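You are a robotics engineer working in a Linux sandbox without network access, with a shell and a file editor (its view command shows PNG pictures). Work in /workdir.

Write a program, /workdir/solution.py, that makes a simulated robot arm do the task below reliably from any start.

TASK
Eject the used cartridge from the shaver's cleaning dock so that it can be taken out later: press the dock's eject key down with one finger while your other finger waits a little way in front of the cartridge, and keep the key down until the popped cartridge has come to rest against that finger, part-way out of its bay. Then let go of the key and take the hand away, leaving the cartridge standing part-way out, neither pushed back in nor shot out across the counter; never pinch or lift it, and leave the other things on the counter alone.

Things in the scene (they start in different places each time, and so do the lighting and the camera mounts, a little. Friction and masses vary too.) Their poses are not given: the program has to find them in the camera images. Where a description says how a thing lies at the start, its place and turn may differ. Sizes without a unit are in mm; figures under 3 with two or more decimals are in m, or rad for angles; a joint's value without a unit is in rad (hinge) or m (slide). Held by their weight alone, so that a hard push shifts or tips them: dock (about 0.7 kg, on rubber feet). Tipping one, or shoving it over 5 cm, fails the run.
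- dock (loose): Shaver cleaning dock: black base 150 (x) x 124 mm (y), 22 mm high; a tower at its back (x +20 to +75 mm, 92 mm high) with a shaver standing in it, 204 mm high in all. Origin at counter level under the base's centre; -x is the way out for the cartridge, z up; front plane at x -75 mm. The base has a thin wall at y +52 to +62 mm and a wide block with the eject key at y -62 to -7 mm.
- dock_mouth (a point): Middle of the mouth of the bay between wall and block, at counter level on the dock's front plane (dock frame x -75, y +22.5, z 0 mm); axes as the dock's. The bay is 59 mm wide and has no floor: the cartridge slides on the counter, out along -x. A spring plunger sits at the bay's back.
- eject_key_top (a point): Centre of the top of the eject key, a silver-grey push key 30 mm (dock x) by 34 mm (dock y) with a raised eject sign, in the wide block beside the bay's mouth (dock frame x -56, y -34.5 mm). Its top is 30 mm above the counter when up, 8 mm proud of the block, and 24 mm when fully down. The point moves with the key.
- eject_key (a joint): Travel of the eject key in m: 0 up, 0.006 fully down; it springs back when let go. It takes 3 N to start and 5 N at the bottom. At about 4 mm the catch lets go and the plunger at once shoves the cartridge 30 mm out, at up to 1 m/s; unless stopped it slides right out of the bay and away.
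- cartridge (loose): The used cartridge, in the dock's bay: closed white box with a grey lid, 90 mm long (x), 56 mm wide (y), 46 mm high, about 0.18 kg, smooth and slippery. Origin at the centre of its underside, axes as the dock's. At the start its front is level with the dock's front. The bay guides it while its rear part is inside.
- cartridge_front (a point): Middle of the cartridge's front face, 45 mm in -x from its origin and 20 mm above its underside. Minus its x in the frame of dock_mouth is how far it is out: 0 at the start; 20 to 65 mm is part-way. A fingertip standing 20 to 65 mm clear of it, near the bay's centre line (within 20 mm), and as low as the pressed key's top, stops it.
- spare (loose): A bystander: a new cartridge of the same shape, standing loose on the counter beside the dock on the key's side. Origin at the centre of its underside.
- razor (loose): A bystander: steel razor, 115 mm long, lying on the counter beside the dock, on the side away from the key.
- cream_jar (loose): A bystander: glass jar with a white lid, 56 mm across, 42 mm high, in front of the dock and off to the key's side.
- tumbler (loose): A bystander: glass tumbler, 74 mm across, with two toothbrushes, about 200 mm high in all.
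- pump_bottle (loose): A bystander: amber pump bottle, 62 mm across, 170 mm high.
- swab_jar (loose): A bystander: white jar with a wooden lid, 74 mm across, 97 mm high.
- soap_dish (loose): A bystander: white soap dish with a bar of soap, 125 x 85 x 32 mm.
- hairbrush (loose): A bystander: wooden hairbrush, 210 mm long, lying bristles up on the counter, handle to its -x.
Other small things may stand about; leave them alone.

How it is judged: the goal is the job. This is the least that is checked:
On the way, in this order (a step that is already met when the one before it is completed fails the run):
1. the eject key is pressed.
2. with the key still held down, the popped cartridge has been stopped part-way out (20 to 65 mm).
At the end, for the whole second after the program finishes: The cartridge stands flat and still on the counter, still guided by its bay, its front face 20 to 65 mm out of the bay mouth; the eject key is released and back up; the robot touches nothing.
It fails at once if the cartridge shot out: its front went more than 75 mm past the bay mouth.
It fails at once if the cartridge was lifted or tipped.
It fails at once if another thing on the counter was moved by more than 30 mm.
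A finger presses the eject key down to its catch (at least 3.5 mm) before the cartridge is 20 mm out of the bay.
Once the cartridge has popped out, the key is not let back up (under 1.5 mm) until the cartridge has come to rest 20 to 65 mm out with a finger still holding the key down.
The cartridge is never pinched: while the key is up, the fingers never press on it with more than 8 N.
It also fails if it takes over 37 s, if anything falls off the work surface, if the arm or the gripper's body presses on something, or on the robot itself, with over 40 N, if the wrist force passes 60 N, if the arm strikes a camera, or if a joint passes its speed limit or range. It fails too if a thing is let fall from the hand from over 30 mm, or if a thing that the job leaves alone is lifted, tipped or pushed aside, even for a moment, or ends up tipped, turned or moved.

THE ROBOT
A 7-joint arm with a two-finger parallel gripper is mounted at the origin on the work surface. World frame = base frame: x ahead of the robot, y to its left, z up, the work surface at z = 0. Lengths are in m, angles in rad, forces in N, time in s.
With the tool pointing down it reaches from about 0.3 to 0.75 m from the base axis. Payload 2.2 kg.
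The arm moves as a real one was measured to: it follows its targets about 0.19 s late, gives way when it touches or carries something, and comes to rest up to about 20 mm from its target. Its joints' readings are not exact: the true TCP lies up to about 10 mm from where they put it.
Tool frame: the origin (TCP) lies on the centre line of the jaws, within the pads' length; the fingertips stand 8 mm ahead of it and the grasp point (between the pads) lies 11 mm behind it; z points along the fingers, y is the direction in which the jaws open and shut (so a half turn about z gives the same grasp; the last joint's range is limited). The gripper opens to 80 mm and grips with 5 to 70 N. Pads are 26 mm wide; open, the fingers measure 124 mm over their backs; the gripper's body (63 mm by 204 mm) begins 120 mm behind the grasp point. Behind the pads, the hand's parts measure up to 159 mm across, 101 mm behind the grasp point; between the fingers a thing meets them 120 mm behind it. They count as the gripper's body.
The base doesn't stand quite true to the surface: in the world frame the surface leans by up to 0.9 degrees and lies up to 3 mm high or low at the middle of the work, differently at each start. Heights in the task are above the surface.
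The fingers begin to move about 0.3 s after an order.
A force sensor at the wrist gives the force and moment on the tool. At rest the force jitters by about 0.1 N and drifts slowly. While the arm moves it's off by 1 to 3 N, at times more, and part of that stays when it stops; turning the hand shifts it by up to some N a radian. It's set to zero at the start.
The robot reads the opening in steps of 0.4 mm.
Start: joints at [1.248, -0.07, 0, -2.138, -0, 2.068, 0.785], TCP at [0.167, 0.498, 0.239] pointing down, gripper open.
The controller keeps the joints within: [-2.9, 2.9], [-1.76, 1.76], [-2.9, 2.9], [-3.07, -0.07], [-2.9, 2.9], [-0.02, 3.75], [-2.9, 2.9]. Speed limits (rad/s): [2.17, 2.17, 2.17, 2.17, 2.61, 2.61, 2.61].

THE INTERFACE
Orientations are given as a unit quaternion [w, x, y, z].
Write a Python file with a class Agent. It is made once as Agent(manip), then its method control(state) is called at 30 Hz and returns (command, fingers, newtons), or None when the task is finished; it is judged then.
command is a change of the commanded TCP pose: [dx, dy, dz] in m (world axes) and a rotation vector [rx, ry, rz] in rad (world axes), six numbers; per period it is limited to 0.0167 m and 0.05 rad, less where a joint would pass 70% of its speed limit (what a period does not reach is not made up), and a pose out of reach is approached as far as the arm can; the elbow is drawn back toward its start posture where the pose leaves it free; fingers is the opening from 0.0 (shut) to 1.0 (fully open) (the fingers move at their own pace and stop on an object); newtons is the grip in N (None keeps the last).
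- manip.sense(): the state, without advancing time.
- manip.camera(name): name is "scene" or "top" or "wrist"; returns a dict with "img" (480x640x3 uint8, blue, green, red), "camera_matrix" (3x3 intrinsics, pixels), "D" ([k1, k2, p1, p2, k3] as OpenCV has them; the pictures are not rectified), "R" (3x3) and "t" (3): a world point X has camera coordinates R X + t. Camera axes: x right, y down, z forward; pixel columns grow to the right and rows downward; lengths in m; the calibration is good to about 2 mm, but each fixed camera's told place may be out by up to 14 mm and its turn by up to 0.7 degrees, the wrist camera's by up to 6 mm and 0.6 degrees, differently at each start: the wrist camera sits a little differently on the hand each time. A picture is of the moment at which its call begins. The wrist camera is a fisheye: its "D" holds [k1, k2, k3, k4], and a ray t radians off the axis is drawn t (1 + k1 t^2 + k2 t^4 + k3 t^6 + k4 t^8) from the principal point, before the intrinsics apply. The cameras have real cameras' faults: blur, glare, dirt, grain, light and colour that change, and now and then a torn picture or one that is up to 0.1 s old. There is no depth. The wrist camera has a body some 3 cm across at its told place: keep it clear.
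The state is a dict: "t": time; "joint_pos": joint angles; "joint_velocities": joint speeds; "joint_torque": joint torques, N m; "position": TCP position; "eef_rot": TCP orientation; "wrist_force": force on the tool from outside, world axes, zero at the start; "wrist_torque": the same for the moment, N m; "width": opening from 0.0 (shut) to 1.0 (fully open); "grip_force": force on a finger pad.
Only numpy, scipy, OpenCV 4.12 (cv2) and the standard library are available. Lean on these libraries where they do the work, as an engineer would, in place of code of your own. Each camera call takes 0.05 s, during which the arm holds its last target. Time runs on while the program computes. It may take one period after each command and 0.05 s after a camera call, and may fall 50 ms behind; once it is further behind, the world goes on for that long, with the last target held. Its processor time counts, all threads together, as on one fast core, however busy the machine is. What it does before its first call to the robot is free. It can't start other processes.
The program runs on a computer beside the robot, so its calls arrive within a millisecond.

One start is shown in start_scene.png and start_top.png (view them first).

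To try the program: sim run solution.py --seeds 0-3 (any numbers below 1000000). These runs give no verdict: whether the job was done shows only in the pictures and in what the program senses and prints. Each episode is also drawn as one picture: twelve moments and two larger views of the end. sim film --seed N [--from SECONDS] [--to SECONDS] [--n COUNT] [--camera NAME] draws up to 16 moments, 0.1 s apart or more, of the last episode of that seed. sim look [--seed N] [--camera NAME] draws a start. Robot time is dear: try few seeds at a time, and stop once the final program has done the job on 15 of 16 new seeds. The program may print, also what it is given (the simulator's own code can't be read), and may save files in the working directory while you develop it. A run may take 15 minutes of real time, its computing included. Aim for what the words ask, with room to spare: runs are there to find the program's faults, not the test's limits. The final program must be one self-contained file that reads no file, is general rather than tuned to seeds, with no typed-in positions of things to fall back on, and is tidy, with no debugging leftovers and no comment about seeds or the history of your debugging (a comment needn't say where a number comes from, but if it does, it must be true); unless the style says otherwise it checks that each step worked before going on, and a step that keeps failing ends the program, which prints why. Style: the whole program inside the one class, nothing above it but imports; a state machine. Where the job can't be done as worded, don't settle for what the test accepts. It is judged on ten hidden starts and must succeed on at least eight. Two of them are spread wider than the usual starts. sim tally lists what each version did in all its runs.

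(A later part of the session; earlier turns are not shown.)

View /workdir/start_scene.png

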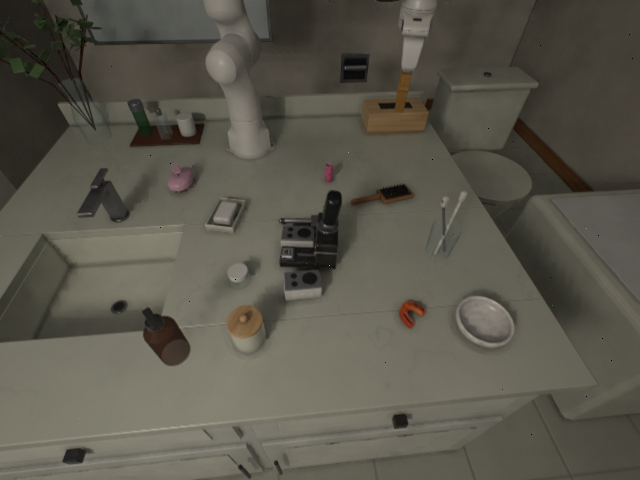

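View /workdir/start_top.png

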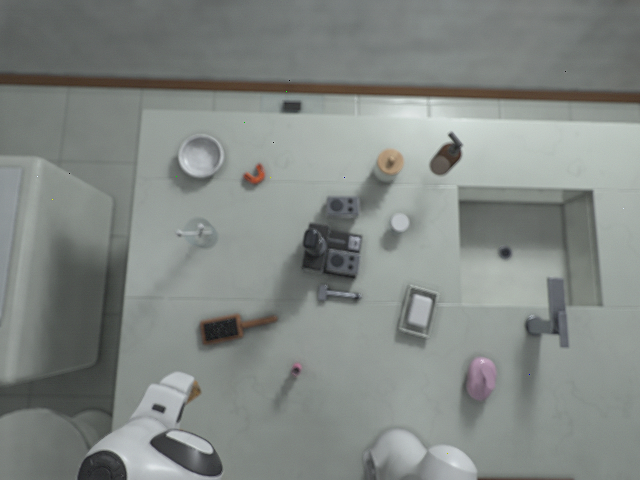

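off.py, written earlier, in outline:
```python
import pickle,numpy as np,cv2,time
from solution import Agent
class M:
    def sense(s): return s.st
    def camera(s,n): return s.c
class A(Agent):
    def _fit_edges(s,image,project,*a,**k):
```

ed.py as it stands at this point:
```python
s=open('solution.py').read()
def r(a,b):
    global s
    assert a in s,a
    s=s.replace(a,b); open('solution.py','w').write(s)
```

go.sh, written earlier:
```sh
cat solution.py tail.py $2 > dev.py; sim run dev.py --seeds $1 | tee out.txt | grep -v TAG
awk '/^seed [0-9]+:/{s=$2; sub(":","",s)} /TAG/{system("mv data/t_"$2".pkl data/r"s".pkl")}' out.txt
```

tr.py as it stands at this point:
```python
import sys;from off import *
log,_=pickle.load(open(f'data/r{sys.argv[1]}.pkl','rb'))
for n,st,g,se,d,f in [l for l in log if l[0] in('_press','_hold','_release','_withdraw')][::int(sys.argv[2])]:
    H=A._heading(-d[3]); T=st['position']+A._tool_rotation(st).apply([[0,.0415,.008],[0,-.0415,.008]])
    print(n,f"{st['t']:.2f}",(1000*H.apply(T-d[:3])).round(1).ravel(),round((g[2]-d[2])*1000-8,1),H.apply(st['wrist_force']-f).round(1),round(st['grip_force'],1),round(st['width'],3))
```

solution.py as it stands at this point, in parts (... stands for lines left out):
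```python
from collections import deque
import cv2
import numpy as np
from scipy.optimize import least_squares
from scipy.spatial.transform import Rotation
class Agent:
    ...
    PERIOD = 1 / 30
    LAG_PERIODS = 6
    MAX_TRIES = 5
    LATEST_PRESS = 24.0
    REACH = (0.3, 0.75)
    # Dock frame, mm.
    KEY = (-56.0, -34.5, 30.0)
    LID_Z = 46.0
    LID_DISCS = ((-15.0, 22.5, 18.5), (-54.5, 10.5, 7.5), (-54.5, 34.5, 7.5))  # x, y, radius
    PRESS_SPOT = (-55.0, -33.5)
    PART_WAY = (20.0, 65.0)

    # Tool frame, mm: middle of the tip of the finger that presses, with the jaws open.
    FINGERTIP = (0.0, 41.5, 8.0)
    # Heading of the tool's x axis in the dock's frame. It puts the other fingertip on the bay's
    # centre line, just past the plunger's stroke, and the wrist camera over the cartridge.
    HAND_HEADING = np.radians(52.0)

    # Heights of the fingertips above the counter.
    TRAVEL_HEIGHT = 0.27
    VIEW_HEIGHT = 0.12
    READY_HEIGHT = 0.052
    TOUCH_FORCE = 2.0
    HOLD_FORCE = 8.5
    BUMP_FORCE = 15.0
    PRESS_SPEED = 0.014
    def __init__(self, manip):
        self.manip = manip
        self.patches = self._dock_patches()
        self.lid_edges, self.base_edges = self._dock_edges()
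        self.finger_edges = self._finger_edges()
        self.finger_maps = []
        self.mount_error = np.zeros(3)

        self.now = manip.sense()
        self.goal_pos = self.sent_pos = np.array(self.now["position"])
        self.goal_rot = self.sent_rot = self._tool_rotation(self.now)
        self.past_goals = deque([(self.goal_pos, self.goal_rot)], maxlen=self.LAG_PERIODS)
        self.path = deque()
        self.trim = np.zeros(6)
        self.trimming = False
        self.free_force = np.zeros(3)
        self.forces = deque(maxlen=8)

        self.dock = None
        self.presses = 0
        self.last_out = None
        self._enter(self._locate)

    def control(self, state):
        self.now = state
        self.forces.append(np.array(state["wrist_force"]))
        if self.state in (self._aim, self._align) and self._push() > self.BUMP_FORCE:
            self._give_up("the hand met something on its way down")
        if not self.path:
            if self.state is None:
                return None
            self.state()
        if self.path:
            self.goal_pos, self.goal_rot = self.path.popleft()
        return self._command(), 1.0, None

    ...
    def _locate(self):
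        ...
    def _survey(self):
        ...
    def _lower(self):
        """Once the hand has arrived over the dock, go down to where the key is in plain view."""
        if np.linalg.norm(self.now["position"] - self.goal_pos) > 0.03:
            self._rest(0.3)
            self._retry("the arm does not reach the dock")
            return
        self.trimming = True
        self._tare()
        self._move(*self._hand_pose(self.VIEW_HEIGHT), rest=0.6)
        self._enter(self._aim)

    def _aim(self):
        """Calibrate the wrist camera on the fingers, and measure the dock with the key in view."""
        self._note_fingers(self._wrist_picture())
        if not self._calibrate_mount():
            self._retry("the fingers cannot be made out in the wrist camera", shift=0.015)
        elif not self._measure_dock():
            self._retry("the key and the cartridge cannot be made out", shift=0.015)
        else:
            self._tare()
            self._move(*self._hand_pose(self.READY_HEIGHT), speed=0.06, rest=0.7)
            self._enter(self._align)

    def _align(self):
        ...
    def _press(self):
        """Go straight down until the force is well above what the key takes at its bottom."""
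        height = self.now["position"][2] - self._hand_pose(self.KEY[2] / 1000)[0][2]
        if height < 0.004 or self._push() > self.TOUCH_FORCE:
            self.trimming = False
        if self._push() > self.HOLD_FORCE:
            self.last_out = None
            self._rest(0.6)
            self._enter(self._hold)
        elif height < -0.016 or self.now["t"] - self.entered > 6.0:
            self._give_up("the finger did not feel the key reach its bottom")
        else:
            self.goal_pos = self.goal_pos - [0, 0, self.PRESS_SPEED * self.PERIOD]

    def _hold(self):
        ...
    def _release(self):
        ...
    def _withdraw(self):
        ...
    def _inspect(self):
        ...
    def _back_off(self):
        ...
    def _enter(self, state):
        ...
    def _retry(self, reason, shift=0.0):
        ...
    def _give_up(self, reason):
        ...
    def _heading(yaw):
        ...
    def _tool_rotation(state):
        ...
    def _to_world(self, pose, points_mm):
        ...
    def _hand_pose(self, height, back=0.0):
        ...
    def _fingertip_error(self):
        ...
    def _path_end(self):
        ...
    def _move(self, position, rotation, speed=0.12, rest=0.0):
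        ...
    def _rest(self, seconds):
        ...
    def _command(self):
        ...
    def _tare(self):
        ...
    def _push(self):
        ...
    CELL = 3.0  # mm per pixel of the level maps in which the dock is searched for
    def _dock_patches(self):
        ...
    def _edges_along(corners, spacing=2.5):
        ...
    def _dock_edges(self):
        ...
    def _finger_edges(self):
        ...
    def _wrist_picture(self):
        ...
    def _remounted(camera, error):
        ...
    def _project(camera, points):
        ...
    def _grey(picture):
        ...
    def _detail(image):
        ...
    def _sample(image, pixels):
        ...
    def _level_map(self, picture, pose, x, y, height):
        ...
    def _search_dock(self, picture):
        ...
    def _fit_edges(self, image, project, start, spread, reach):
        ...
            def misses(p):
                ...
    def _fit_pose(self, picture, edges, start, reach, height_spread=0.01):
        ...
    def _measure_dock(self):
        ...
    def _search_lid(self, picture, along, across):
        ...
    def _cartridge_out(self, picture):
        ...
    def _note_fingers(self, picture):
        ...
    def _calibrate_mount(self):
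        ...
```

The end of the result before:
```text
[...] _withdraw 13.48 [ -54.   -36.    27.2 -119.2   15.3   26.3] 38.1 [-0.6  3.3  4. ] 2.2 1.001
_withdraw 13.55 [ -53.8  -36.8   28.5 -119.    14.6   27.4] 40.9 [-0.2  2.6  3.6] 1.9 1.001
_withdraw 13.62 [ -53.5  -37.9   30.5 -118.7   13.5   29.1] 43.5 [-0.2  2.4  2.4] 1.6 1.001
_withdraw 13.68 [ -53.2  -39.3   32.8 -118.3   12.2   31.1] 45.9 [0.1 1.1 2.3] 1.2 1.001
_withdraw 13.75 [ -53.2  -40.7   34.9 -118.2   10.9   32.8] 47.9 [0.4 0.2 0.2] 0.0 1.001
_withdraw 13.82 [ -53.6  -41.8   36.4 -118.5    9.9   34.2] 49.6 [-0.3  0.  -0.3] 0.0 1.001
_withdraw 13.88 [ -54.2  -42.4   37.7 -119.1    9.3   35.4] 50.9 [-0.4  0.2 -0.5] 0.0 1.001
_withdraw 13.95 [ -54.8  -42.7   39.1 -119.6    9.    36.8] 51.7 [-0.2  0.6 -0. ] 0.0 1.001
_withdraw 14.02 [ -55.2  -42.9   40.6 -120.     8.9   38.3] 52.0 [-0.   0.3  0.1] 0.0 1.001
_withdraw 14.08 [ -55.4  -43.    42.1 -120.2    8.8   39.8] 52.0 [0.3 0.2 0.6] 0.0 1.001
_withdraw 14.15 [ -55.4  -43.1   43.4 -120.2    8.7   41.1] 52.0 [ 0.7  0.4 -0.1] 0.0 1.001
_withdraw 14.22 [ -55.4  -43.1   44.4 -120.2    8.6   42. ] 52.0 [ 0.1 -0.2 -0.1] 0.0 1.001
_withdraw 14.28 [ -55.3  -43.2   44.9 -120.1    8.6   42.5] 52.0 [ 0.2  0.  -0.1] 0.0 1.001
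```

```bash
cd /workdir; cat > hv.py <<'E'
import sys;from off import *
R=[]
for s in sys.argv[1:]:
    log,p=pickle.load(open(f'data/r{s}.pkl','rb')); r=[]
    for k in('_align','_hold','_inspect'):
        im=[x for x in p if x[0]==k][-1][3]['img'][120:320,220:440]; r.append(cv2.resize((255*(im/im.max())**.7).astype('u1'),None,fx=2.8,fy=2.8,interpolation=cv2.INTER_CUBIC))
    R.append(np.hstack(r))
cv2.imwrite('m.png',np.vstack(R))
E
python3 hv.py 0 1; python3 tr.py 1 3 | tail -42; sim film --seed 0 --from 10.9 --to 11.4 --n 6
```

View /workdir/m.png

View /workdir/pics/film_11_0.png

```text
_press 12.56 [ -54.6  -32.    33.  -120.1   19.    33.1] 28.7 [0.2 0.9 2.8] 1.3 1.001
_press 12.66 [ -54.6  -32.1   33.  -120.2   18.9   33.1] 27.3 [0.3 1.2 2.9] 1.2 1.001
_press 12.76 [ -54.6  -32.1   32.9 -120.2   18.9   33. ] 25.9 [0.4 1.1 3.1] 1.3 1.001
_press 12.86 [ -54.7  -32.1   32.6 -120.2   18.8   32.7] 24.5 [0.3 1.4 3.6] 1.7 1.001
_press 12.96 [ -54.7  -32.1   32.2 -120.3   18.8   32.3] 23.1 [0.3 1.2 4.2] 1.8 1.001
_press 13.06 [ -54.7  -32.2   31.6 -120.3   18.7   31.7] 21.7 [0.4 1.8 4.3] 2.0 1.001
_press 13.16 [ -54.7  -32.2   30.9 -120.3   18.7   30.9] 20.3 [0.4 1.9 4.6] 2.2 1.001
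_press 13.26 [ -54.7  -32.2   29.9 -120.3   18.7   30. ] 18.9 [0.5 1.4 4.5] 2.2 1.001
_press 13.36 [ -54.6  -32.2   28.9 -120.2   18.7   28.9] 17.5 [0.5 1.3 4.3] 2.0 1.001
_press 13.46 [ -56.1  -32.6   27.6 -121.8   18.1   27.8] 16.1 [0.9 1.1 4.9] 2.2 1.001
_press 13.56 [ -55.7  -32.8   26.5 -121.4   17.9   26.6] 14.7 [-0.   2.3  7.9] 4.0 1.001
_press 13.66 [ -55.7  -32.8   26.5 -121.5   17.9   26.6] 13.3 [0.4 2.4 7.7] 3.7 1.001
_press 13.76 [ -55.7  -32.8   26.5 -121.5   17.9   26.6] 11.9 [0.4 2.5 7.7] 3.8 1.001
_press 13.86 [ -55.7  -32.8   26.4 -121.5   17.9   26.6] 10.5 [0.5 2.3 7.6] 3.9 1.001
_press 13.96 [ -55.7  -32.8   26.3 -121.5   17.9   26.5] 9.1 [0.6 2.7 8.5] 4.3 1.001
_hold 14.06 [ -55.7  -32.8   26.3 -121.5   17.9   26.4] 8.6 [0.5 2.8 9.1] 4.6 1.001
_hold 14.16 [ -55.7  -32.8   26.2 -121.5   17.9   26.3] 8.6 [0.6 3.  9.9] 4.9 1.001
_hold 14.26 [ -55.7  -32.8   26.2 -121.5   17.9   26.3] 8.6 [0.3 3.1 9.8] 4.8 1.001
_hold 14.36 [ -55.7  -32.8   26.2 -121.5   17.9   26.3] 8.6 [0.6 3.2 9.8] 4.9 1.001
_hold 14.46 [ -55.7  -32.8   26.2 -121.5   17.9   26.3] 8.6 [0.6 3.1 9.6] 4.8 1.001
_hold 14.56 [ -55.7  -32.8   26.2 -121.5   17.9   26.3] 8.6 [0.6 3.  9.7] 4.8 1.001
_hold 14.71 [ -55.7  -32.8   26.2 -121.5   17.9   26.3] 8.6 [0.5 3.  9.7] 4.8 1.001
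_hold 14.81 [ -55.7  -32.8   26.2 -121.5   17.9   26.3] 8.6 [0.4 3.1 9.6] 4.8 1.001
_hold 14.91 [ -55.7  -32.8   26.2 -121.5   17.9   26.3] 8.6 [0.5 3.1 9.7] 4.8 1.001
_withdraw 15.06 [ -55.7  -32.8   26.2 -121.5   17.9   26.3] 8.9 [0.4 2.9 9.6] 4.8 1.001
_withdraw 15.16 [ -55.7  -32.8   26.2 -121.5   17.9   26.3] 10.2 [0.6 3.  9.7] 4.8 1.001
_withdraw 15.26 [ -55.7  -32.8   26.2 -121.5   17.9   26.3] 12.4 [0.6 3.  9.5] 4.8 1.001
_withdraw 15.36 [ -55.8  -32.8   26.2 -121.5   17.9   26.3] 15.4 [0.7 3.  9.6] 4.8 1.001
_withdraw 15.46 [ -55.8  -32.9   26.3 -121.5   17.8   26.3] 19.0 [0.8 3.3 9.4] 4.6 1.001
_withdraw 15.56 [ -55.9  -33.    26.4 -121.7   17.7   26.4] 23.1 [1.1 3.6 8.4] 4.1 1.001
_withdraw 15.66 [ -56.   -33.1   26.6 -121.8   17.5   26.6] 27.4 [1.6 3.5 6.9] 3.5 1.001
_withdraw 15.76 [ -56.2  -33.5   26.9 -122.    17.1   26.9] 31.8 [1.7 2.4 4.1] 2.3 1.001
_withdraw 15.86 [ -56.7  -34.4   27.8 -122.5   16.2   27.7] 36.2 [1.6 2.7 4.1] 2.1 1.001
_withdraw 15.96 [ -57.8  -36.2   29.8 -123.6   14.5   29.6] 40.3 [1.1 2.1 4. ] 1.8 1.001
_withdraw 16.06 [ -59.2  -38.1   32.6 -124.9   12.6   32.2] 44.1 [0.5 1.9 1.8] 1.3 1.001
_withdraw 16.16 [ -60.9  -39.8   35.1 -126.5   11.    34.6] 47.3 [ 0.7 -0.   0.3] 0.0 1.001
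_withdraw 16.26 [ -62.8  -41.    36.6 -128.4    9.9   36. ] 49.8 [ 0.2 -0.2  0.1] 0.0 1.001
_withdraw 16.36 [ -64.4  -42.1   38.3 -129.9    8.9   37.6] 51.4 [ 0.2  0.2 -0.1] 0.0 1.001
_withdraw 16.46 [ -65.4  -43.1   40.4 -130.9    7.9   39.6] 52.0 [ 0.1  0.2 -0.3] 0.0 1.001
_withdraw 16.56 [ -65.8  -43.8   42.3 -131.3    7.2   41.4] 52.0 [ 0.   0.2 -0.5] 0.0 1.001
_withdraw 16.66 [ -65.8  -44.    43.5 -131.3    7.    42.6] 52.0 [0.1 0.2 0.2] 0.0 1.001
_withdraw 16.76 [ -65.8  -44.    44.  -131.4    6.9   43. ] 52.0 [0.1 0.3 0.2] 0.0 1.001
picture: /workdir/pics/part_0_0.png
```

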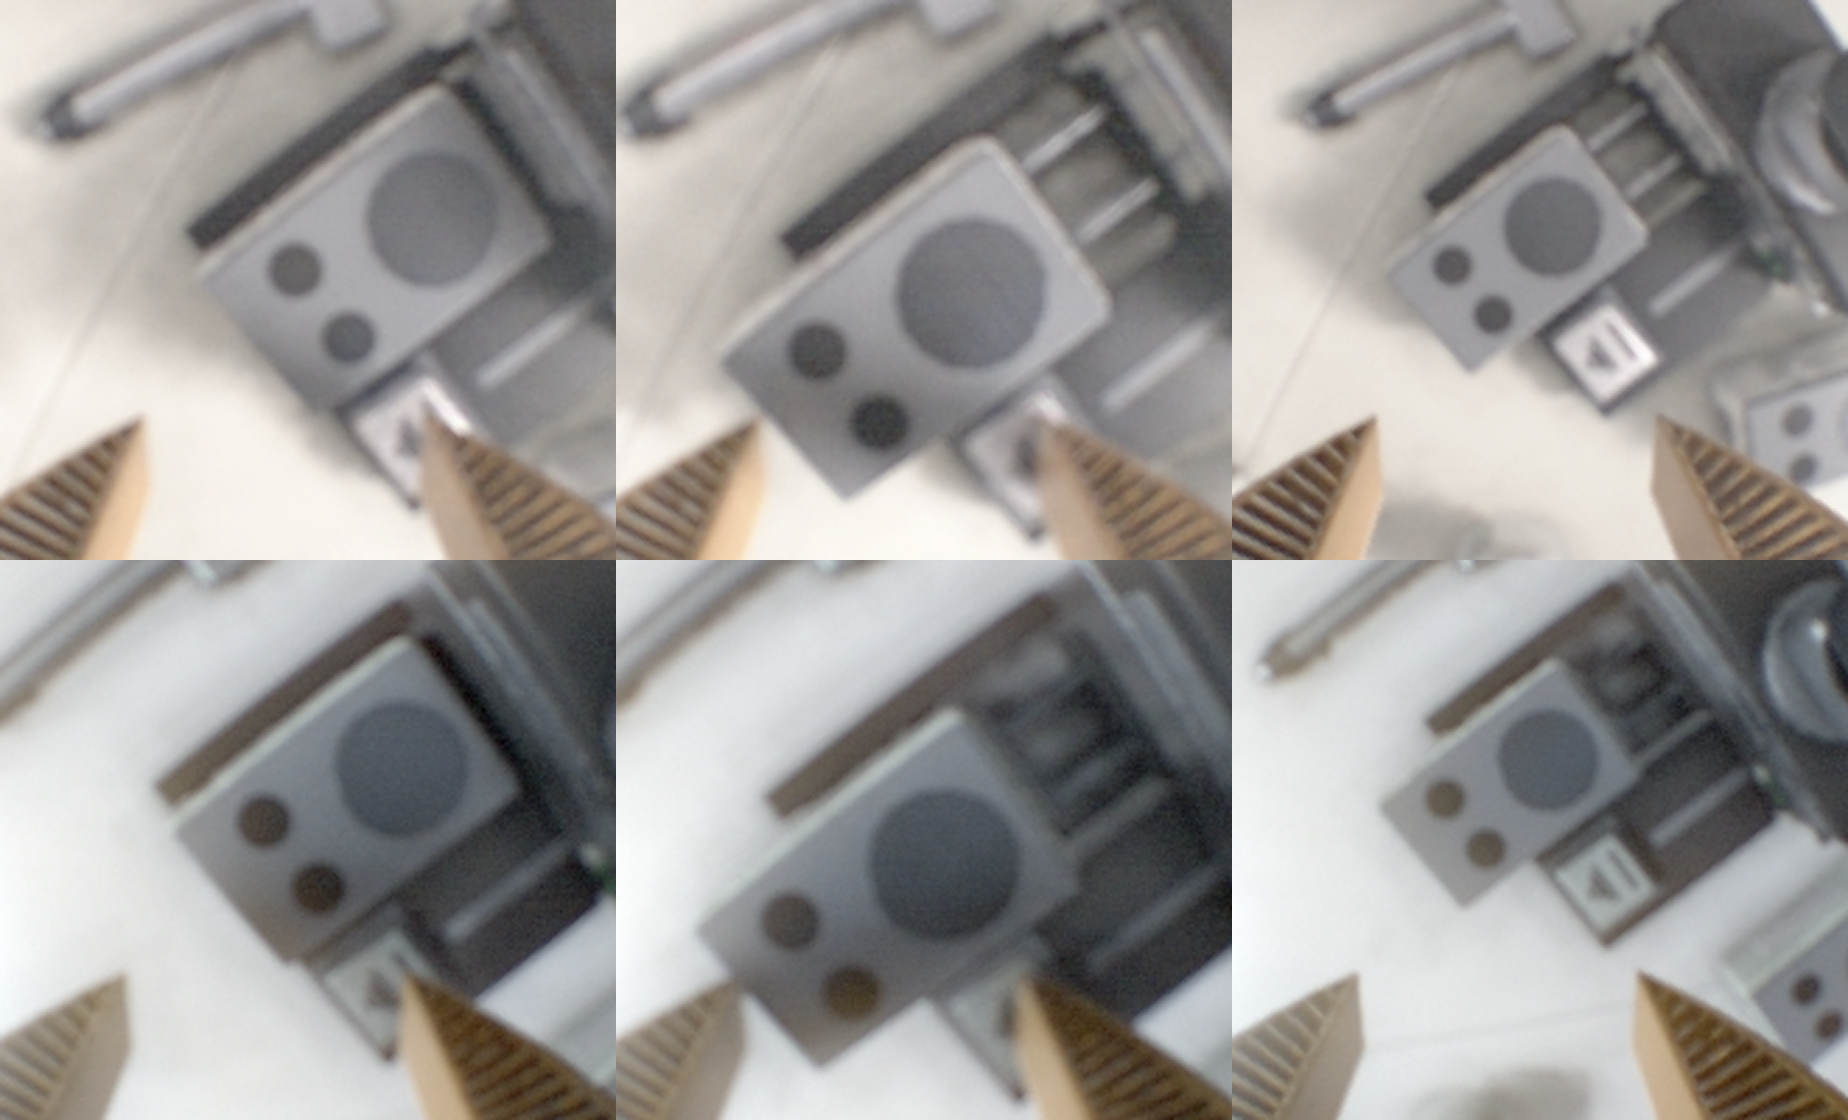

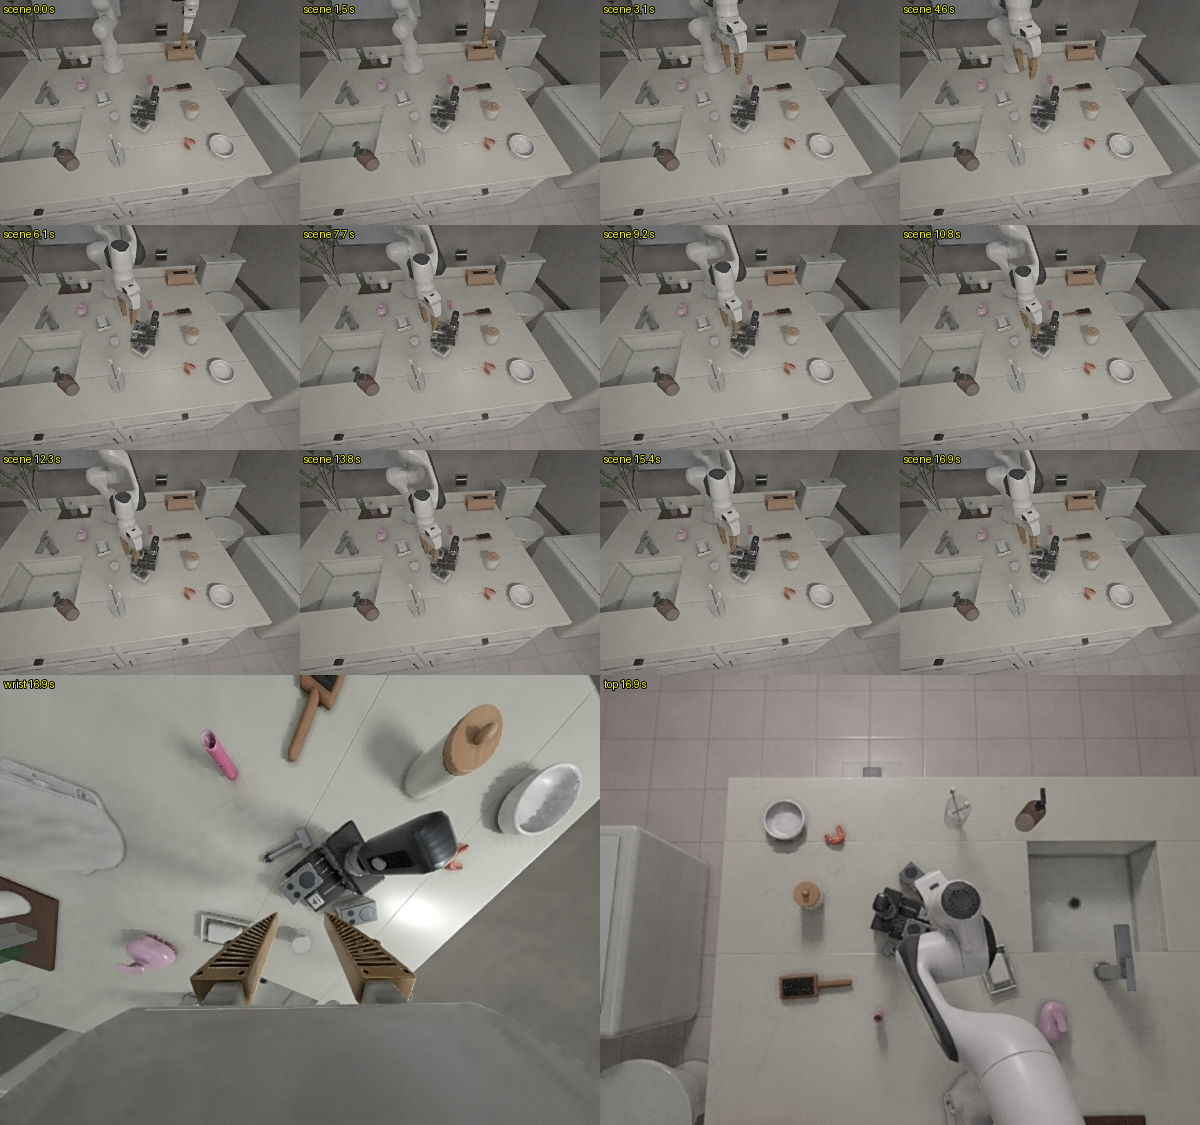

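```bash
cd /workdir; python3 - <<'E'
from ed import r
r('''    # Tool frame, mm: middle of the tip of the finger that presses, with the jaws open.
    FINGERTIP = (0.0, 41.5, 8.0)
''','''    FULL_OPENING = 80.0
    OPENING = 67.0
    GRIP = 5.0
    # Tool frame, mm: middle of the tip of the finger that presses.
    FINGERTIP = (0.0, OPENING / 2 + 1.5, 8.0)
''')
r("return self._command(), 1.0, None","return self._command(), self.opening / self.FULL_OPENING, self.GRIP")
r("        self.trimming = False\n        self.free_force","        self.trimming = False\n        self.opening = self.FULL_OPENING\n        self.free_force")
r('''            self._tare()
            self._move(*self._hand_pose(self.READY''','''            self._tare()
            self.opening = self.OPENING
            self._move(*self._hand_pose(self.READY''')
E
sed -i "s/\[\[0,.0415,.008\],\[0,-.0415,.008\]\]/[[0,s.now['width']*.04+.0015,.008],[.013,-s.now['width']*.04,.008]]/" tail.py
sed -i "s/\[\[0,.0415,.008\],\[0,-.0415,.008\]\]/[[0,st['width']*.04+.0015,.008],[.013,-st['width']*.04,.008]]/" tr.py
bash go.sh 0-2; python3 hv.py 0 1 2; python3 tr.py 0 1 | sed -n 62,105p;  python3 tr.py 2 1 | sed -n 62,105p
```

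View /workdir/m.png

```text
seed 0: ran (16.92 s, 1.07 s of it while the program computed)
  peaks (forces smoothed over 0.04 s; joint_speed as a share of its limit): {'wrist_N': 10.71, 'joint_speed': 0.47}
  printed:
    Done: the cartridge stands 26.8 mm out of its bay.
    | _locate@0.0 | _survey@0.0 | _lower@3.9 | _aim@5.0 s0.96 s0.84 | _align@6.9 s0.77 e1.7 | _press@8.8 | _hold@11.7 s0.81 out=24.5 [[-54.7, -35.3, 26.0], [-100.6, 17.3, 25.5]] F9.9 s0.84 out=24.5 [[-54.7, -35.3, 26.0], [-100.6, 17.3, 25.5]] F9.9 | _release@12.6 | _withdraw@12.7 | _inspect@14.4 s0.85 s0.99 out=26.8 | None@15.5
seed 1: ran (19.32 s, 0.98 s of it while the program computed)
  peaks (forces smoothed over 0.04 s; joint_speed as a share of its limit): {'wrist_N': 10.18, 'joint_speed': 0.51}
  printed:
    Done: the cartridge stands 25.4 mm out of its bay.
    | _locate@0.0 | _survey@0.0 | _lower@4.8 | _aim@6.0 s0.98 s0.74 | _align@7.8 s0.65 e3.5 s0.65 e1.4 | _press@10.8 | _hold@14.0 s0.90 out=26.6 [[-57.2, -34.0, 25.9], [-103.5, 18.3, 25.9]] F9.9 s0.91 out=26.6 [[-57.2, -34.0, 25.9], [-103.5, 18.3, 25.9]] F9.9 | _release@14.9 | _withdraw@15.0 | _inspect@16.8 s0.79 s1.00 out=25.4 | None@17.9
seed 2: ran (17.24 s, 0.92 s of it while the program computed)
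  peaks (forces smoothed over 0.04 s; joint_speed as a share of its limit): {'wrist_N': 10.67, 'joint_speed': 0.48}
  printed:
    Done: the cartridge stands 26.8 mm out of its bay.
    | _locate@0.0 | _survey@0.0 | _lower@4.0 | _aim@5.1 s0.97 s0.77 | _align@7.0 s0.69 e1.2 | _press@8.9 | _hold@12.0 s0.85 out=25.3 [[-55.9, -35.6, 25.0], [-102.4, 16.5, 24.6]] F9.9 s0.79 out=25.3 [[-55.9, -35.6, 25.0], [-102.4, 16.5, 24.6]] F9.8 | _release@12.9 | _withdraw@13.0 | _inspect@14.7 s0.80 s1.00 out=26.8 | None@15.9
seed 0 drawn, picture: /workdir/pics/film_14_0.png
seed 1 drawn, picture: /workdir/pics/film_14_1.png
seed 2 drawn, picture: /workdir/pics/film_14_2.png
3 run
_press 10.83 [ -54.8  -33.9   31.7 -100.6   18.8   31.6] 23.4 [-1.2  1.4  3.9] 1.9 0.839
_press 10.87 [ -54.8  -33.9   31.5 -100.6   18.8   31.3] 22.9 [-1.3  1.5  4.1] 2.0 0.839
_press 10.90 [ -54.8  -33.9   31.2 -100.6   18.8   31. ] 22.4 [-1.1  1.2  4.3] 2.1 0.839
_press 10.93 [ -54.8  -33.9   30.9 -100.6   18.7   30.7] 22.0 [-1.3  1.2  4. ] 2.1 0.839
_press 10.97 [ -54.8  -33.9   30.6 -100.6   18.7   30.4] 21.5 [-0.9  1.5  4.3] 2.1 0.839
_press 11.00 [ -54.8  -33.9   30.2 -100.6   18.7   30.1] 21.0 [-1.1  1.3  4.1] 2.2 0.839
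_press 11.03 [ -54.7  -33.9   29.9 -100.6   18.7   29.7] 20.6 [-1.5  1.4  4.8] 2.3 0.839
_press 11.07 [ -54.7  -33.9   29.5 -100.6   18.7   29.4] 20.1 [-1.   1.4  4.4] 2.3 0.839
_press 11.10 [ -54.7  -33.9   29.2 -100.6   18.7   29. ] 19.6 [-1.7  1.5  4.7] 2.4 0.839
_press 11.13 [ -54.7  -33.9   28.8 -100.5   18.7   28.6] 19.2 [-0.5  1.4  3.8] 1.9 0.839
_press 11.17 [ -54.3  -34.1   28.5 -100.2   18.5   28.2] 18.7 [-0.6  2.2  4.1] 2.0 0.839
_press 11.20 [ -54.4  -34.8   27.8 -101.8   18.9   27.6] 18.2 [-1.   1.3  3.4] 2.3 0.861
_press 11.23 [ -55.   -35.    27.5 -101.5   18.    27.2] 17.8 [-0.1  1.7  5.1] 3.4 0.848
_press 11.27 [ -55.1  -35.1   27.2 -101.3   17.7   26.9] 17.3 [-0.9  1.5  5.7] 3.7 0.843
_press 11.30 [ -55.   -35.    27.  -101.    17.5   26.6] 16.8 [-1.5  1.3  5.8] 3.7 0.839
_press 11.33 [ -54.8  -35.    26.8 -100.8   17.5   26.4] 16.4 [-1.8  1.3  5.6] 3.8 0.839
_press 11.37 [ -54.8  -35.1   26.7 -100.8   17.5   26.3] 15.9 [-1.9  1.3  5.8] 3.8 0.839
_press 11.40 [ -54.9  -35.1   26.5 -100.8   17.5   26.1] 15.4 [-1.6  1.4  6. ] 3.7 0.839
_press 11.43 [ -54.8  -35.1   26.4 -100.8   17.4   26. ] 15.0 [-1.6  1.4  6.4] 4.2 0.839
_press 11.47 [ -54.8  -35.2   26.3 -100.8   17.4   25.9] 14.5 [-2.   1.8  7.1] 4.6 0.839
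_press 11.50 [ -54.8  -35.2   26.3 -100.7   17.4   25.8] 14.0 [-2.   1.9  7.4] 4.7 0.839
_press 11.53 [ -54.8  -35.2   26.3 -100.7   17.4   25.8] 13.6 [-2.1  2.   7.8] 4.7 0.839
_press 11.57 [ -54.8  -35.2   26.3 -100.7   17.4   25.8] 13.1 [-1.9  2.   7.7] 4.7 0.839
_press 11.60 [ -54.8  -35.2   26.2 -100.7   17.4   25.8] 12.6 [-2.2  2.1  7.8] 4.8 0.839
_press 11.63 [ -54.8  -35.2   26.2 -100.7   17.4   25.8] 12.2 [-2.4  2.2  8.5] 4.9 0.839
_press 11.67 [ -54.7  -35.2   26.1 -100.7   17.3   25.7] 11.7 [-2.5  2.3  8.8] 5.2 0.839
_hold 11.70 [ -54.7  -35.2   26.1 -100.7   17.3   25.6] 11.7 [-2.6  2.5  9. ] 5.4 0.839
_hold 11.73 [ -54.7  -35.3   26.  -100.7   17.3   25.6] 11.7 [-2.5  2.3  9.4] 5.6 0.839
_hold 11.77 [ -54.7  -35.3   26.  -100.7   17.3   25.6] 11.7 [-2.7  2.6  9.6] 5.7 0.839
_hold 11.80 [ -54.7  -35.3   26.  -100.6   17.3   25.5] 11.7 [-2.5  2.6 10. ] 5.8 0.839
_hold 11.83 [ -54.7  -35.3   26.  -100.6   17.3   25.5] 11.7 [-2.7  2.7  9.8] 5.8 0.839
_hold 11.87 [ -54.7  -35.3   26.  -100.6   17.3   25.5] 11.7 [-2.8  2.8  9.9] 5.8 0.839
_hold 11.90 [ -54.7  -35.3   26.  -100.6   17.3   25.5] 11.7 [-2.6  2.5  9.8] 5.8 0.839
_hold 11.93 [ -54.7  -35.3   26.  -100.6   17.3   25.5] 11.7 [-2.7  2.5  9.9] 5.8 0.839
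_hold 11.97 [ -54.7  -35.3   26.  -100.6   17.3   25.5] 11.7 [-2.6  2.7  9.8] 5.8 0.839
_hold 12.00 [ -54.7  -35.3   26.  -100.6   17.3   25.5] 11.7 [-2.7  2.6  9.9] 5.8 0.839
_hold 12.03 [ -54.7  -35.3   26.  -100.6   17.3   25.5] 11.7 [-2.8  2.5  9.8] 5.8 0.839
_hold 12.07 [ -54.7  -35.3   26.  -100.6   17.3   25.5] 11.7 [-2.8  2.4  9.9] 5.8 0.839
_hold 12.10 [ -54.7  -35.3   26.  -100.6   17.3   25.5] 11.7 [-2.8  2.6  9.8] 5.8 0.839
_hold 12.13 [ -54.7  -35.3   26.  -100.6   17.3   25.5] 11.7 [-2.7  2.7  9.7] 5.8 0.839
_hold 12.17 [ -54.7  -35.3   26.  -100.6   17.3   25.5] 11.7 [-2.7  2.6  9.8] 5.8 0.839
_hold 12.20 [ -54.7  -35.3   26.  -100.6   17.3   25.5] 11.7 [-2.7  2.5 10. ] 5.8 0.839
_hold 12.23 [ -54.7  -35.3   26.  -100.6   17.3   25.5] 11.7 [-2.6  2.7  9.9] 5.8 0.839
_hold 12.27 [ -54.7  -35.3   26.  -100.6   17.3   25.5] 11.7 [-3.   2.6  9.9] 5.8 0.839
_press 10.96 [ -54.8  -34.1   31.3 -101.    18.3   31.1] 24.2 [-0.5  1.2  3.3] 1.6 0.839
_press 10.99 [ -54.8  -34.1   31.1 -101.    18.2   30.9] 23.8 [-0.4  1.1  3.5] 1.7 0.839
_press 11.03 [ -54.8  -34.1   31.  -101.    18.2   30.8] 23.3 [-0.5  1.5  3.9] 1.8 0.839
_press 11.06 [ -54.8  -34.1   30.8 -101.    18.2   30.6] 22.8 [-0.6  1.6  4.1] 1.9 0.839
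_press 11.09 [ -54.8  -34.1   30.6 -101.    18.2   30.4] 22.4 [-0.6  1.9  4.1] 2.0 0.839
_press 11.12 [ -54.8  -34.1   30.4 -101.    18.2   30.2] 21.9 [-0.6  1.8  4.4] 2.1 0.839
_press 11.16 [ -54.8  -34.1   30.2 -101.    18.2   30. ] 21.4 [-0.4  1.9  4.4] 2.0 0.839
_press 11.19 [ -54.8  -34.2   30.  -101.    18.2   29.8] 21.0 [-0.6  1.8  4.5] 2.1 0.839
_press 11.22 [ -54.8  -34.2   29.7 -101.    18.1   29.5] 20.5 [-0.7  1.7  4.6] 2.2 0.839
_press 11.26 [ -54.8  -34.2   29.5 -101.    18.1   29.2] 20.0 [-0.6  1.9  4.6] 2.2 0.839
_press 11.29 [ -54.8  -34.2   29.2 -101.    18.1   28.9] 19.6 [-0.5  2.2  4.7] 2.2 0.839
_press 11.32 [ -54.7  -34.2   28.8 -101.    18.1   28.6] 19.1 [-0.8  2.3  4.6] 2.2 0.839
_press 11.36 [ -54.7  -34.2   28.5 -101.    18.1   28.3] 18.6 [-1.   2.1  4.4] 2.3 0.839
_press 11.39 [ -54.7  -34.2   28.2 -101.    18.1   27.9] 18.2 [-1.1  2.2  4.8] 2.3 0.839
_press 11.43 [ -54.7  -34.2   27.8 -101.    18.1   27.6] 17.7 [0.3 1.8 4. ] 1.9 0.839
_press 11.46 [ -54.5  -34.3   27.4 -100.8   18.    27.2] 17.2 [-0.2  1.9  4.4] 2.0 0.839
_press 11.49 [ -54.4  -34.9   26.8 -102.5   18.5   26.7] 16.8 [-2.5  2.   5.2] 4.4 0.866
_press 11.53 [ -55.6  -35.2   26.4 -102.9   17.7   26.2] 16.3 [-1.4  1.   5.5] 3.9 0.852
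_press 11.56 [ -56.2  -35.3   26.2 -102.8   17.1   25.9] 15.8 [-0.5  1.6  5.6] 3.5 0.843
_press 11.59 [ -56.1  -35.5   25.9 -102.8   16.9   25.6] 15.4 [-0.6  1.6  5.7] 3.9 0.843
_press 11.62 [ -56.1  -35.4   25.7 -102.5   16.8   25.4] 14.9 [-0.9  1.5  5.7] 3.9 0.839
_press 11.66 [ -56.   -35.4   25.6 -102.4   16.8   25.3] 14.4 [-1.3  1.9  6.2] 3.9 0.839
_press 11.69 [ -56.   -35.4   25.4 -102.4   16.7   25.1] 14.0 [-1.5  1.9  6.3] 4.0 0.839
_press 11.72 [ -56.   -35.5   25.3 -102.4   16.7   25. ] 13.5 [-1.4  2.2  7.4] 4.5 0.839
_press 11.76 [ -56.   -35.5   25.3 -102.4   16.7   25. ] 13.0 [-1.3  2.3  7.5] 4.6 0.839
_press 11.79 [ -56.   -35.5   25.3 -102.4   16.7   25. ] 12.6 [-1.4  2.3  7.6] 4.6 0.839
_press 11.82 [ -56.   -35.5   25.3 -102.4   16.7   24.9] 12.1 [-1.7  2.4  7.7] 4.6 0.839
_press 11.86 [ -56.   -35.5   25.3 -102.4   16.7   24.9] 11.6 [-1.7  2.3  7.8] 4.7 0.839
_press 11.89 [ -56.   -35.5   25.2 -102.4   16.6   24.9] 11.2 [-1.8  2.5  8. ] 4.9 0.839
_press 11.93 [ -56.   -35.5   25.2 -102.4   16.6   24.8] 10.7 [-1.7  2.6  8.6] 5.1 0.839
_press 11.96 [ -56.   -35.6   25.1 -102.4   16.6   24.8] 10.2 [-1.7  2.9  9. ] 5.3 0.839
_hold 11.99 [ -56.   -35.6   25.1 -102.4   16.6   24.7] 10.2 [-1.9  3.1  9.3] 5.4 0.839
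_hold 12.03 [ -56.   -35.6   25.1 -102.4   16.6   24.7] 10.2 [-1.8  3.1  9.4] 5.5 0.839
_hold 12.06 [ -56.   -35.6   25.  -102.4   16.5   24.7] 10.2 [-2.   3.2  9.5] 5.6 0.839
_hold 12.09 [ -56.   -35.6   25.  -102.4   16.5   24.6] 10.2 [-1.9  3.2  9.9] 5.8 0.839
_hold 12.12 [ -56.   -35.6   25.  -102.4   16.5   24.6] 10.2 [-2.   3.2 10. ] 5.8 0.839
_hold 12.16 [ -56.   -35.6   25.  -102.4   16.5   24.6] 10.2 [-1.9  3.4  9.9] 5.8 0.839
_hold 12.19 [ -55.9  -35.6   25.  -102.4   16.5   24.6] 10.2 [-1.8  3.4  9.9] 5.8 0.839
_hold 12.22 [ -55.9  -35.6   25.  -102.4   16.5   24.6] 10.2 [-2.   3.2  9.8] 5.8 0.839
_hold 12.26 [ -55.9  -35.6   25.  -102.4   16.5   24.6] 10.2 [-2.1  3.2 10.1] 5.8 0.839
_hold 12.29 [ -55.9  -35.6   25.  -102.4   16.5   24.6] 10.2 [-1.9  3.3  9.7] 5.8 0.839
_hold 12.32 [ -55.9  -35.6   25.  -102.4   16.5   24.6] 10.2 [-2.   3.4  9.9] 5.8 0.839
_hold 12.36 [ -55.9  -35.6   25.  -102.4   16.5   24.6] 10.2 [-1.8  3.4  9.9] 5.8 0.839
_hold 12.39 [ -55.9  -35.6   25.  -102.4   16.5   24.6] 10.2 [-2.   3.3 10. ] 5.8 0.839
```

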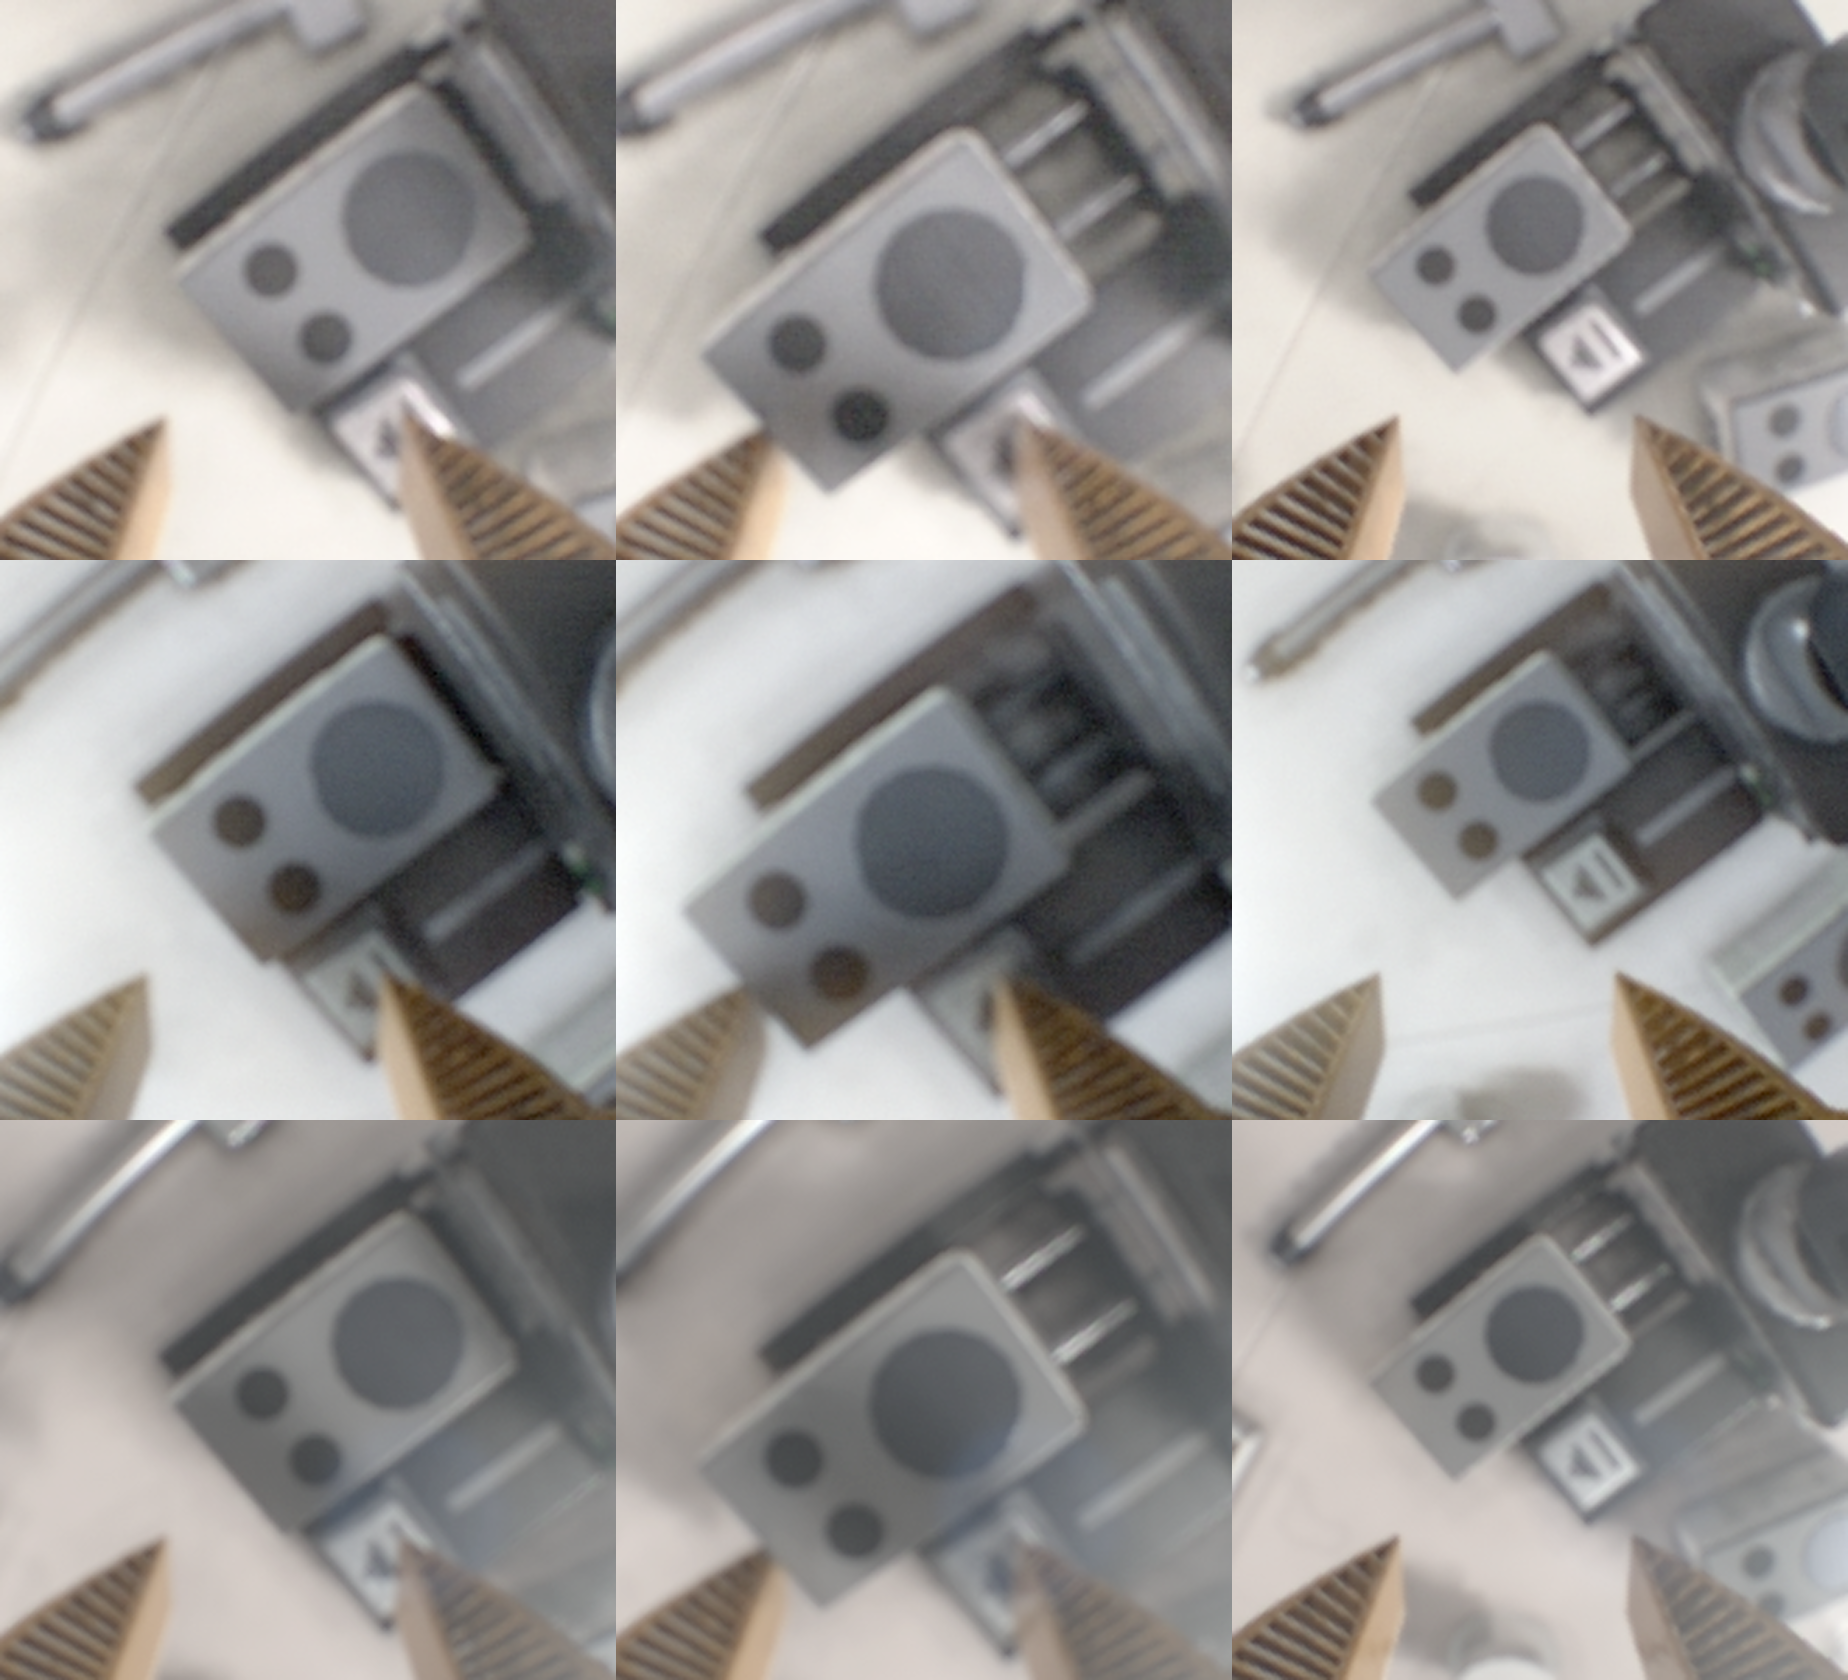

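```bash
cd /workdir; cat > x.py <<'E'
Base.OPENING=75.; Base.FINGERTIP=(0,39.,8.); Base.HAND_HEADING=np.radians(56); Base.PRESS_SPOT=(-56.,-33.)
E
bash go.sh 0-2 x.py
cat > mf.py <<'E'
from off import *
for i in range(3):
    log,p=pickle.load(open(f'data/r{i}.pkl','rb')); m=M(); m.st=p[0][2]; a=A(m); a.mount_error=p[-1][5]; D=[x for x in p if x[0]=='_hold'][0][4]
    for n,cn,st,c,d,_ in p:
        if n in('_aim','_align','_hold','_inspect'):
            m.st,m.c=st,c; pic=a._wrist_picture(); o=[]
            for E in(a.lid_edges,a.base_edges):
                q,_=a._fit_pose(pic,E,D,4); o+=[np.r_[a._heading(-D[3]).apply(a._to_world(q,[-45,0,0])-a._to_world(D,[-45,0,0]))*1000,np.degrees(q[3]-D[3]),a.last[2]].round(1)]
            print(i,n,*o)
E
python3 mf.py
```

```text
seed 0: ran (17.14 s, 1.06 s of it while the program computed)
  peaks (forces smoothed over 0.04 s; joint_speed as a share of its limit): {'wrist_N': 11.45, 'joint_speed': 0.47}
  printed:
    Done: the cartridge stands 30.0 mm out of its bay.
    | _locate@0.0 | _survey@0.0 | _lower@4.0 | _aim@5.1 s0.95 s0.86 | _align@7.0 s0.79 e1.6 | _press@8.8 | _hold@11.9 s0.80 out=29.8 [[-54.8, -34.7, 25.3], [-110.9, 19.0, 24.7]] F10.3 s0.81 out=29.8 [[-54.8, -34.7, 25.3], [-110.9, 19.0, 24.7]] F10.5 | _release@12.8 | _withdraw@12.9 | _inspect@14.6 s0.88 s0.98 out=30.0 | None@15.8
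seed 1: ran (19.47 s, 1.03 s of it while the program computed)
  peaks (forces smoothed over 0.04 s; joint_speed as a share of its limit): {'wrist_N': 10.36, 'joint_speed': 0.51}
  printed:
    Done: the cartridge stands 32.4 mm out of its bay.
    | _locate@0.0 | _survey@0.0 | _lower@5.0 | _aim@6.1 s0.98 s0.75 | _align@8.0 s0.65 e3.7 s0.63 e2.0 | _press@10.9 | _hold@14.2 s0.88 out=34.0 [[-56.1, -32.3, 26.3], [-112.9, 20.6, 26.4]] F9.9 s0.88 out=34.0 [[-56.1, -32.3, 26.3], [-112.9, 20.6, 26.4]] F9.9 | _release@15.1 | _withdraw@15.2 | _inspect@16.9 s0.79 s1.00 out=32.4 | None@18.1
seed 2: ran (17.59 s, 1.01 s of it while the program computed)
  peaks (forces smoothed over 0.04 s; joint_speed as a share of its limit): {'wrist_N': 11.15, 'joint_speed': 0.48}
  printed:
    Done: the cartridge stands 31.2 mm out of its bay.
    | _locate@0.0 | _survey@0.0 | _lower@4.1 | _aim@5.3 s0.97 s0.73 | _align@7.2 s0.69 e1.1 | _press@9.1 | _hold@12.3 s0.80 out=32.0 [[-55.8, -34.8, 23.5], [-112.3, 18.5, 22.9]] F10.4 s0.78 out=32.0 [[-55.8, -34.8, 23.5], [-112.3, 18.4, 22.9]] F10.3 | _release@13.2 | _withdraw@13.3 | _inspect@15.0 s0.82 s0.99 out=31.2 | None@16.2
seed 0 drawn, picture: /workdir/pics/film_17_0.png
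seed 1 drawn, picture: /workdir/pics/film_17_1.png
seed 2 drawn, picture: /workdir/pics/film_17_2.png
3 run
0 _aim [-0.3 -0.8 -5.2  0.5  1. ] [-0.9 -0.5  0.8 -0.1  0.8]
0 _aim [-0.2 -0.8 -4.6  0.7  1. ] [-0.7 -0.5  1.1 -0.3  0.8]
0 _align [ 0.6 -0.3 -1.6  1.   1. ] [-0.1 -0.1  0.4 -0.3  0.7]
0 _hold [  0.1  -6.2 -23.2  -1.3   0.2] [ 0.7 -0.3  0.5 -0.   0.5]
0 _hold [ -0.5  -6.6 -25.3   1.    0.2] [ 0.2 -0.3 -3.4  0.   0.5]
0 _inspect [  2.1  -4.8 -20.4  -6.6   0.2] [-0.7 -0.7  1.3 -0.   0.9]
1 _aim [-0.4 -0.4 -3.3  0.8  1. ] [-3.  -0.4 -1.4 -0.1  0.8]
1 _aim [-0.5 -0.3 -3.4  0.5  1. ] [-2.9 -0.3 -1.5 -0.1  0.8]
1 _align [ 0.7 -0.2 -1.7  1.   0.8] [-1.3 -0.1  1.6 -0.1  0.5]
1 _align [ 0.4 -0.3 -1.9  0.6  0.8] [-1.4 -0.2  1.1 -0.1  0.6]
1 _hold [ 8.6  0.  -3.9  6.6  0.4] [ 0.5 -0.1 -0.4  0.1  0.4]
1 _hold [ 8.2  0.8 -1.2  7.   0.3] [ 0.1 -0.1 -1.   0.4  0.4]
1 _inspect [ 5.5 -0.2  4.2  0.5  0.3] [-2.8 -0.7 -2.   0.2  0.8]
2 _aim [ 0.4 -1.  -5.8  0.4  1. ] [-0.7 -1.1 -0.  -0.4  0.8]
2 _aim [ 0.5 -1.  -6.3  0.5  1. ] [-0.7 -1.1 -0.1 -0.4  0.8]
2 _align [ 0.4 -0.2 -2.5  0.3  1. ] [-0.2 -0.2  1.4 -0.1  0.6]
2 _hold [-2.9 -0.9 -7.3 -7.5  0.2] [ 1.3 -0.1  2.9  0.4  0.5]
2 _hold [ -1.8  -5.9 -25.   -1.1   0.3] [ 0.9 -0.2  2.7  0.4  0.4]
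2 _inspect [  4.9  -3.1 -12.1  -4.8   0.2] [-0.7 -1.1  0.3 -0.3  0.8]
```

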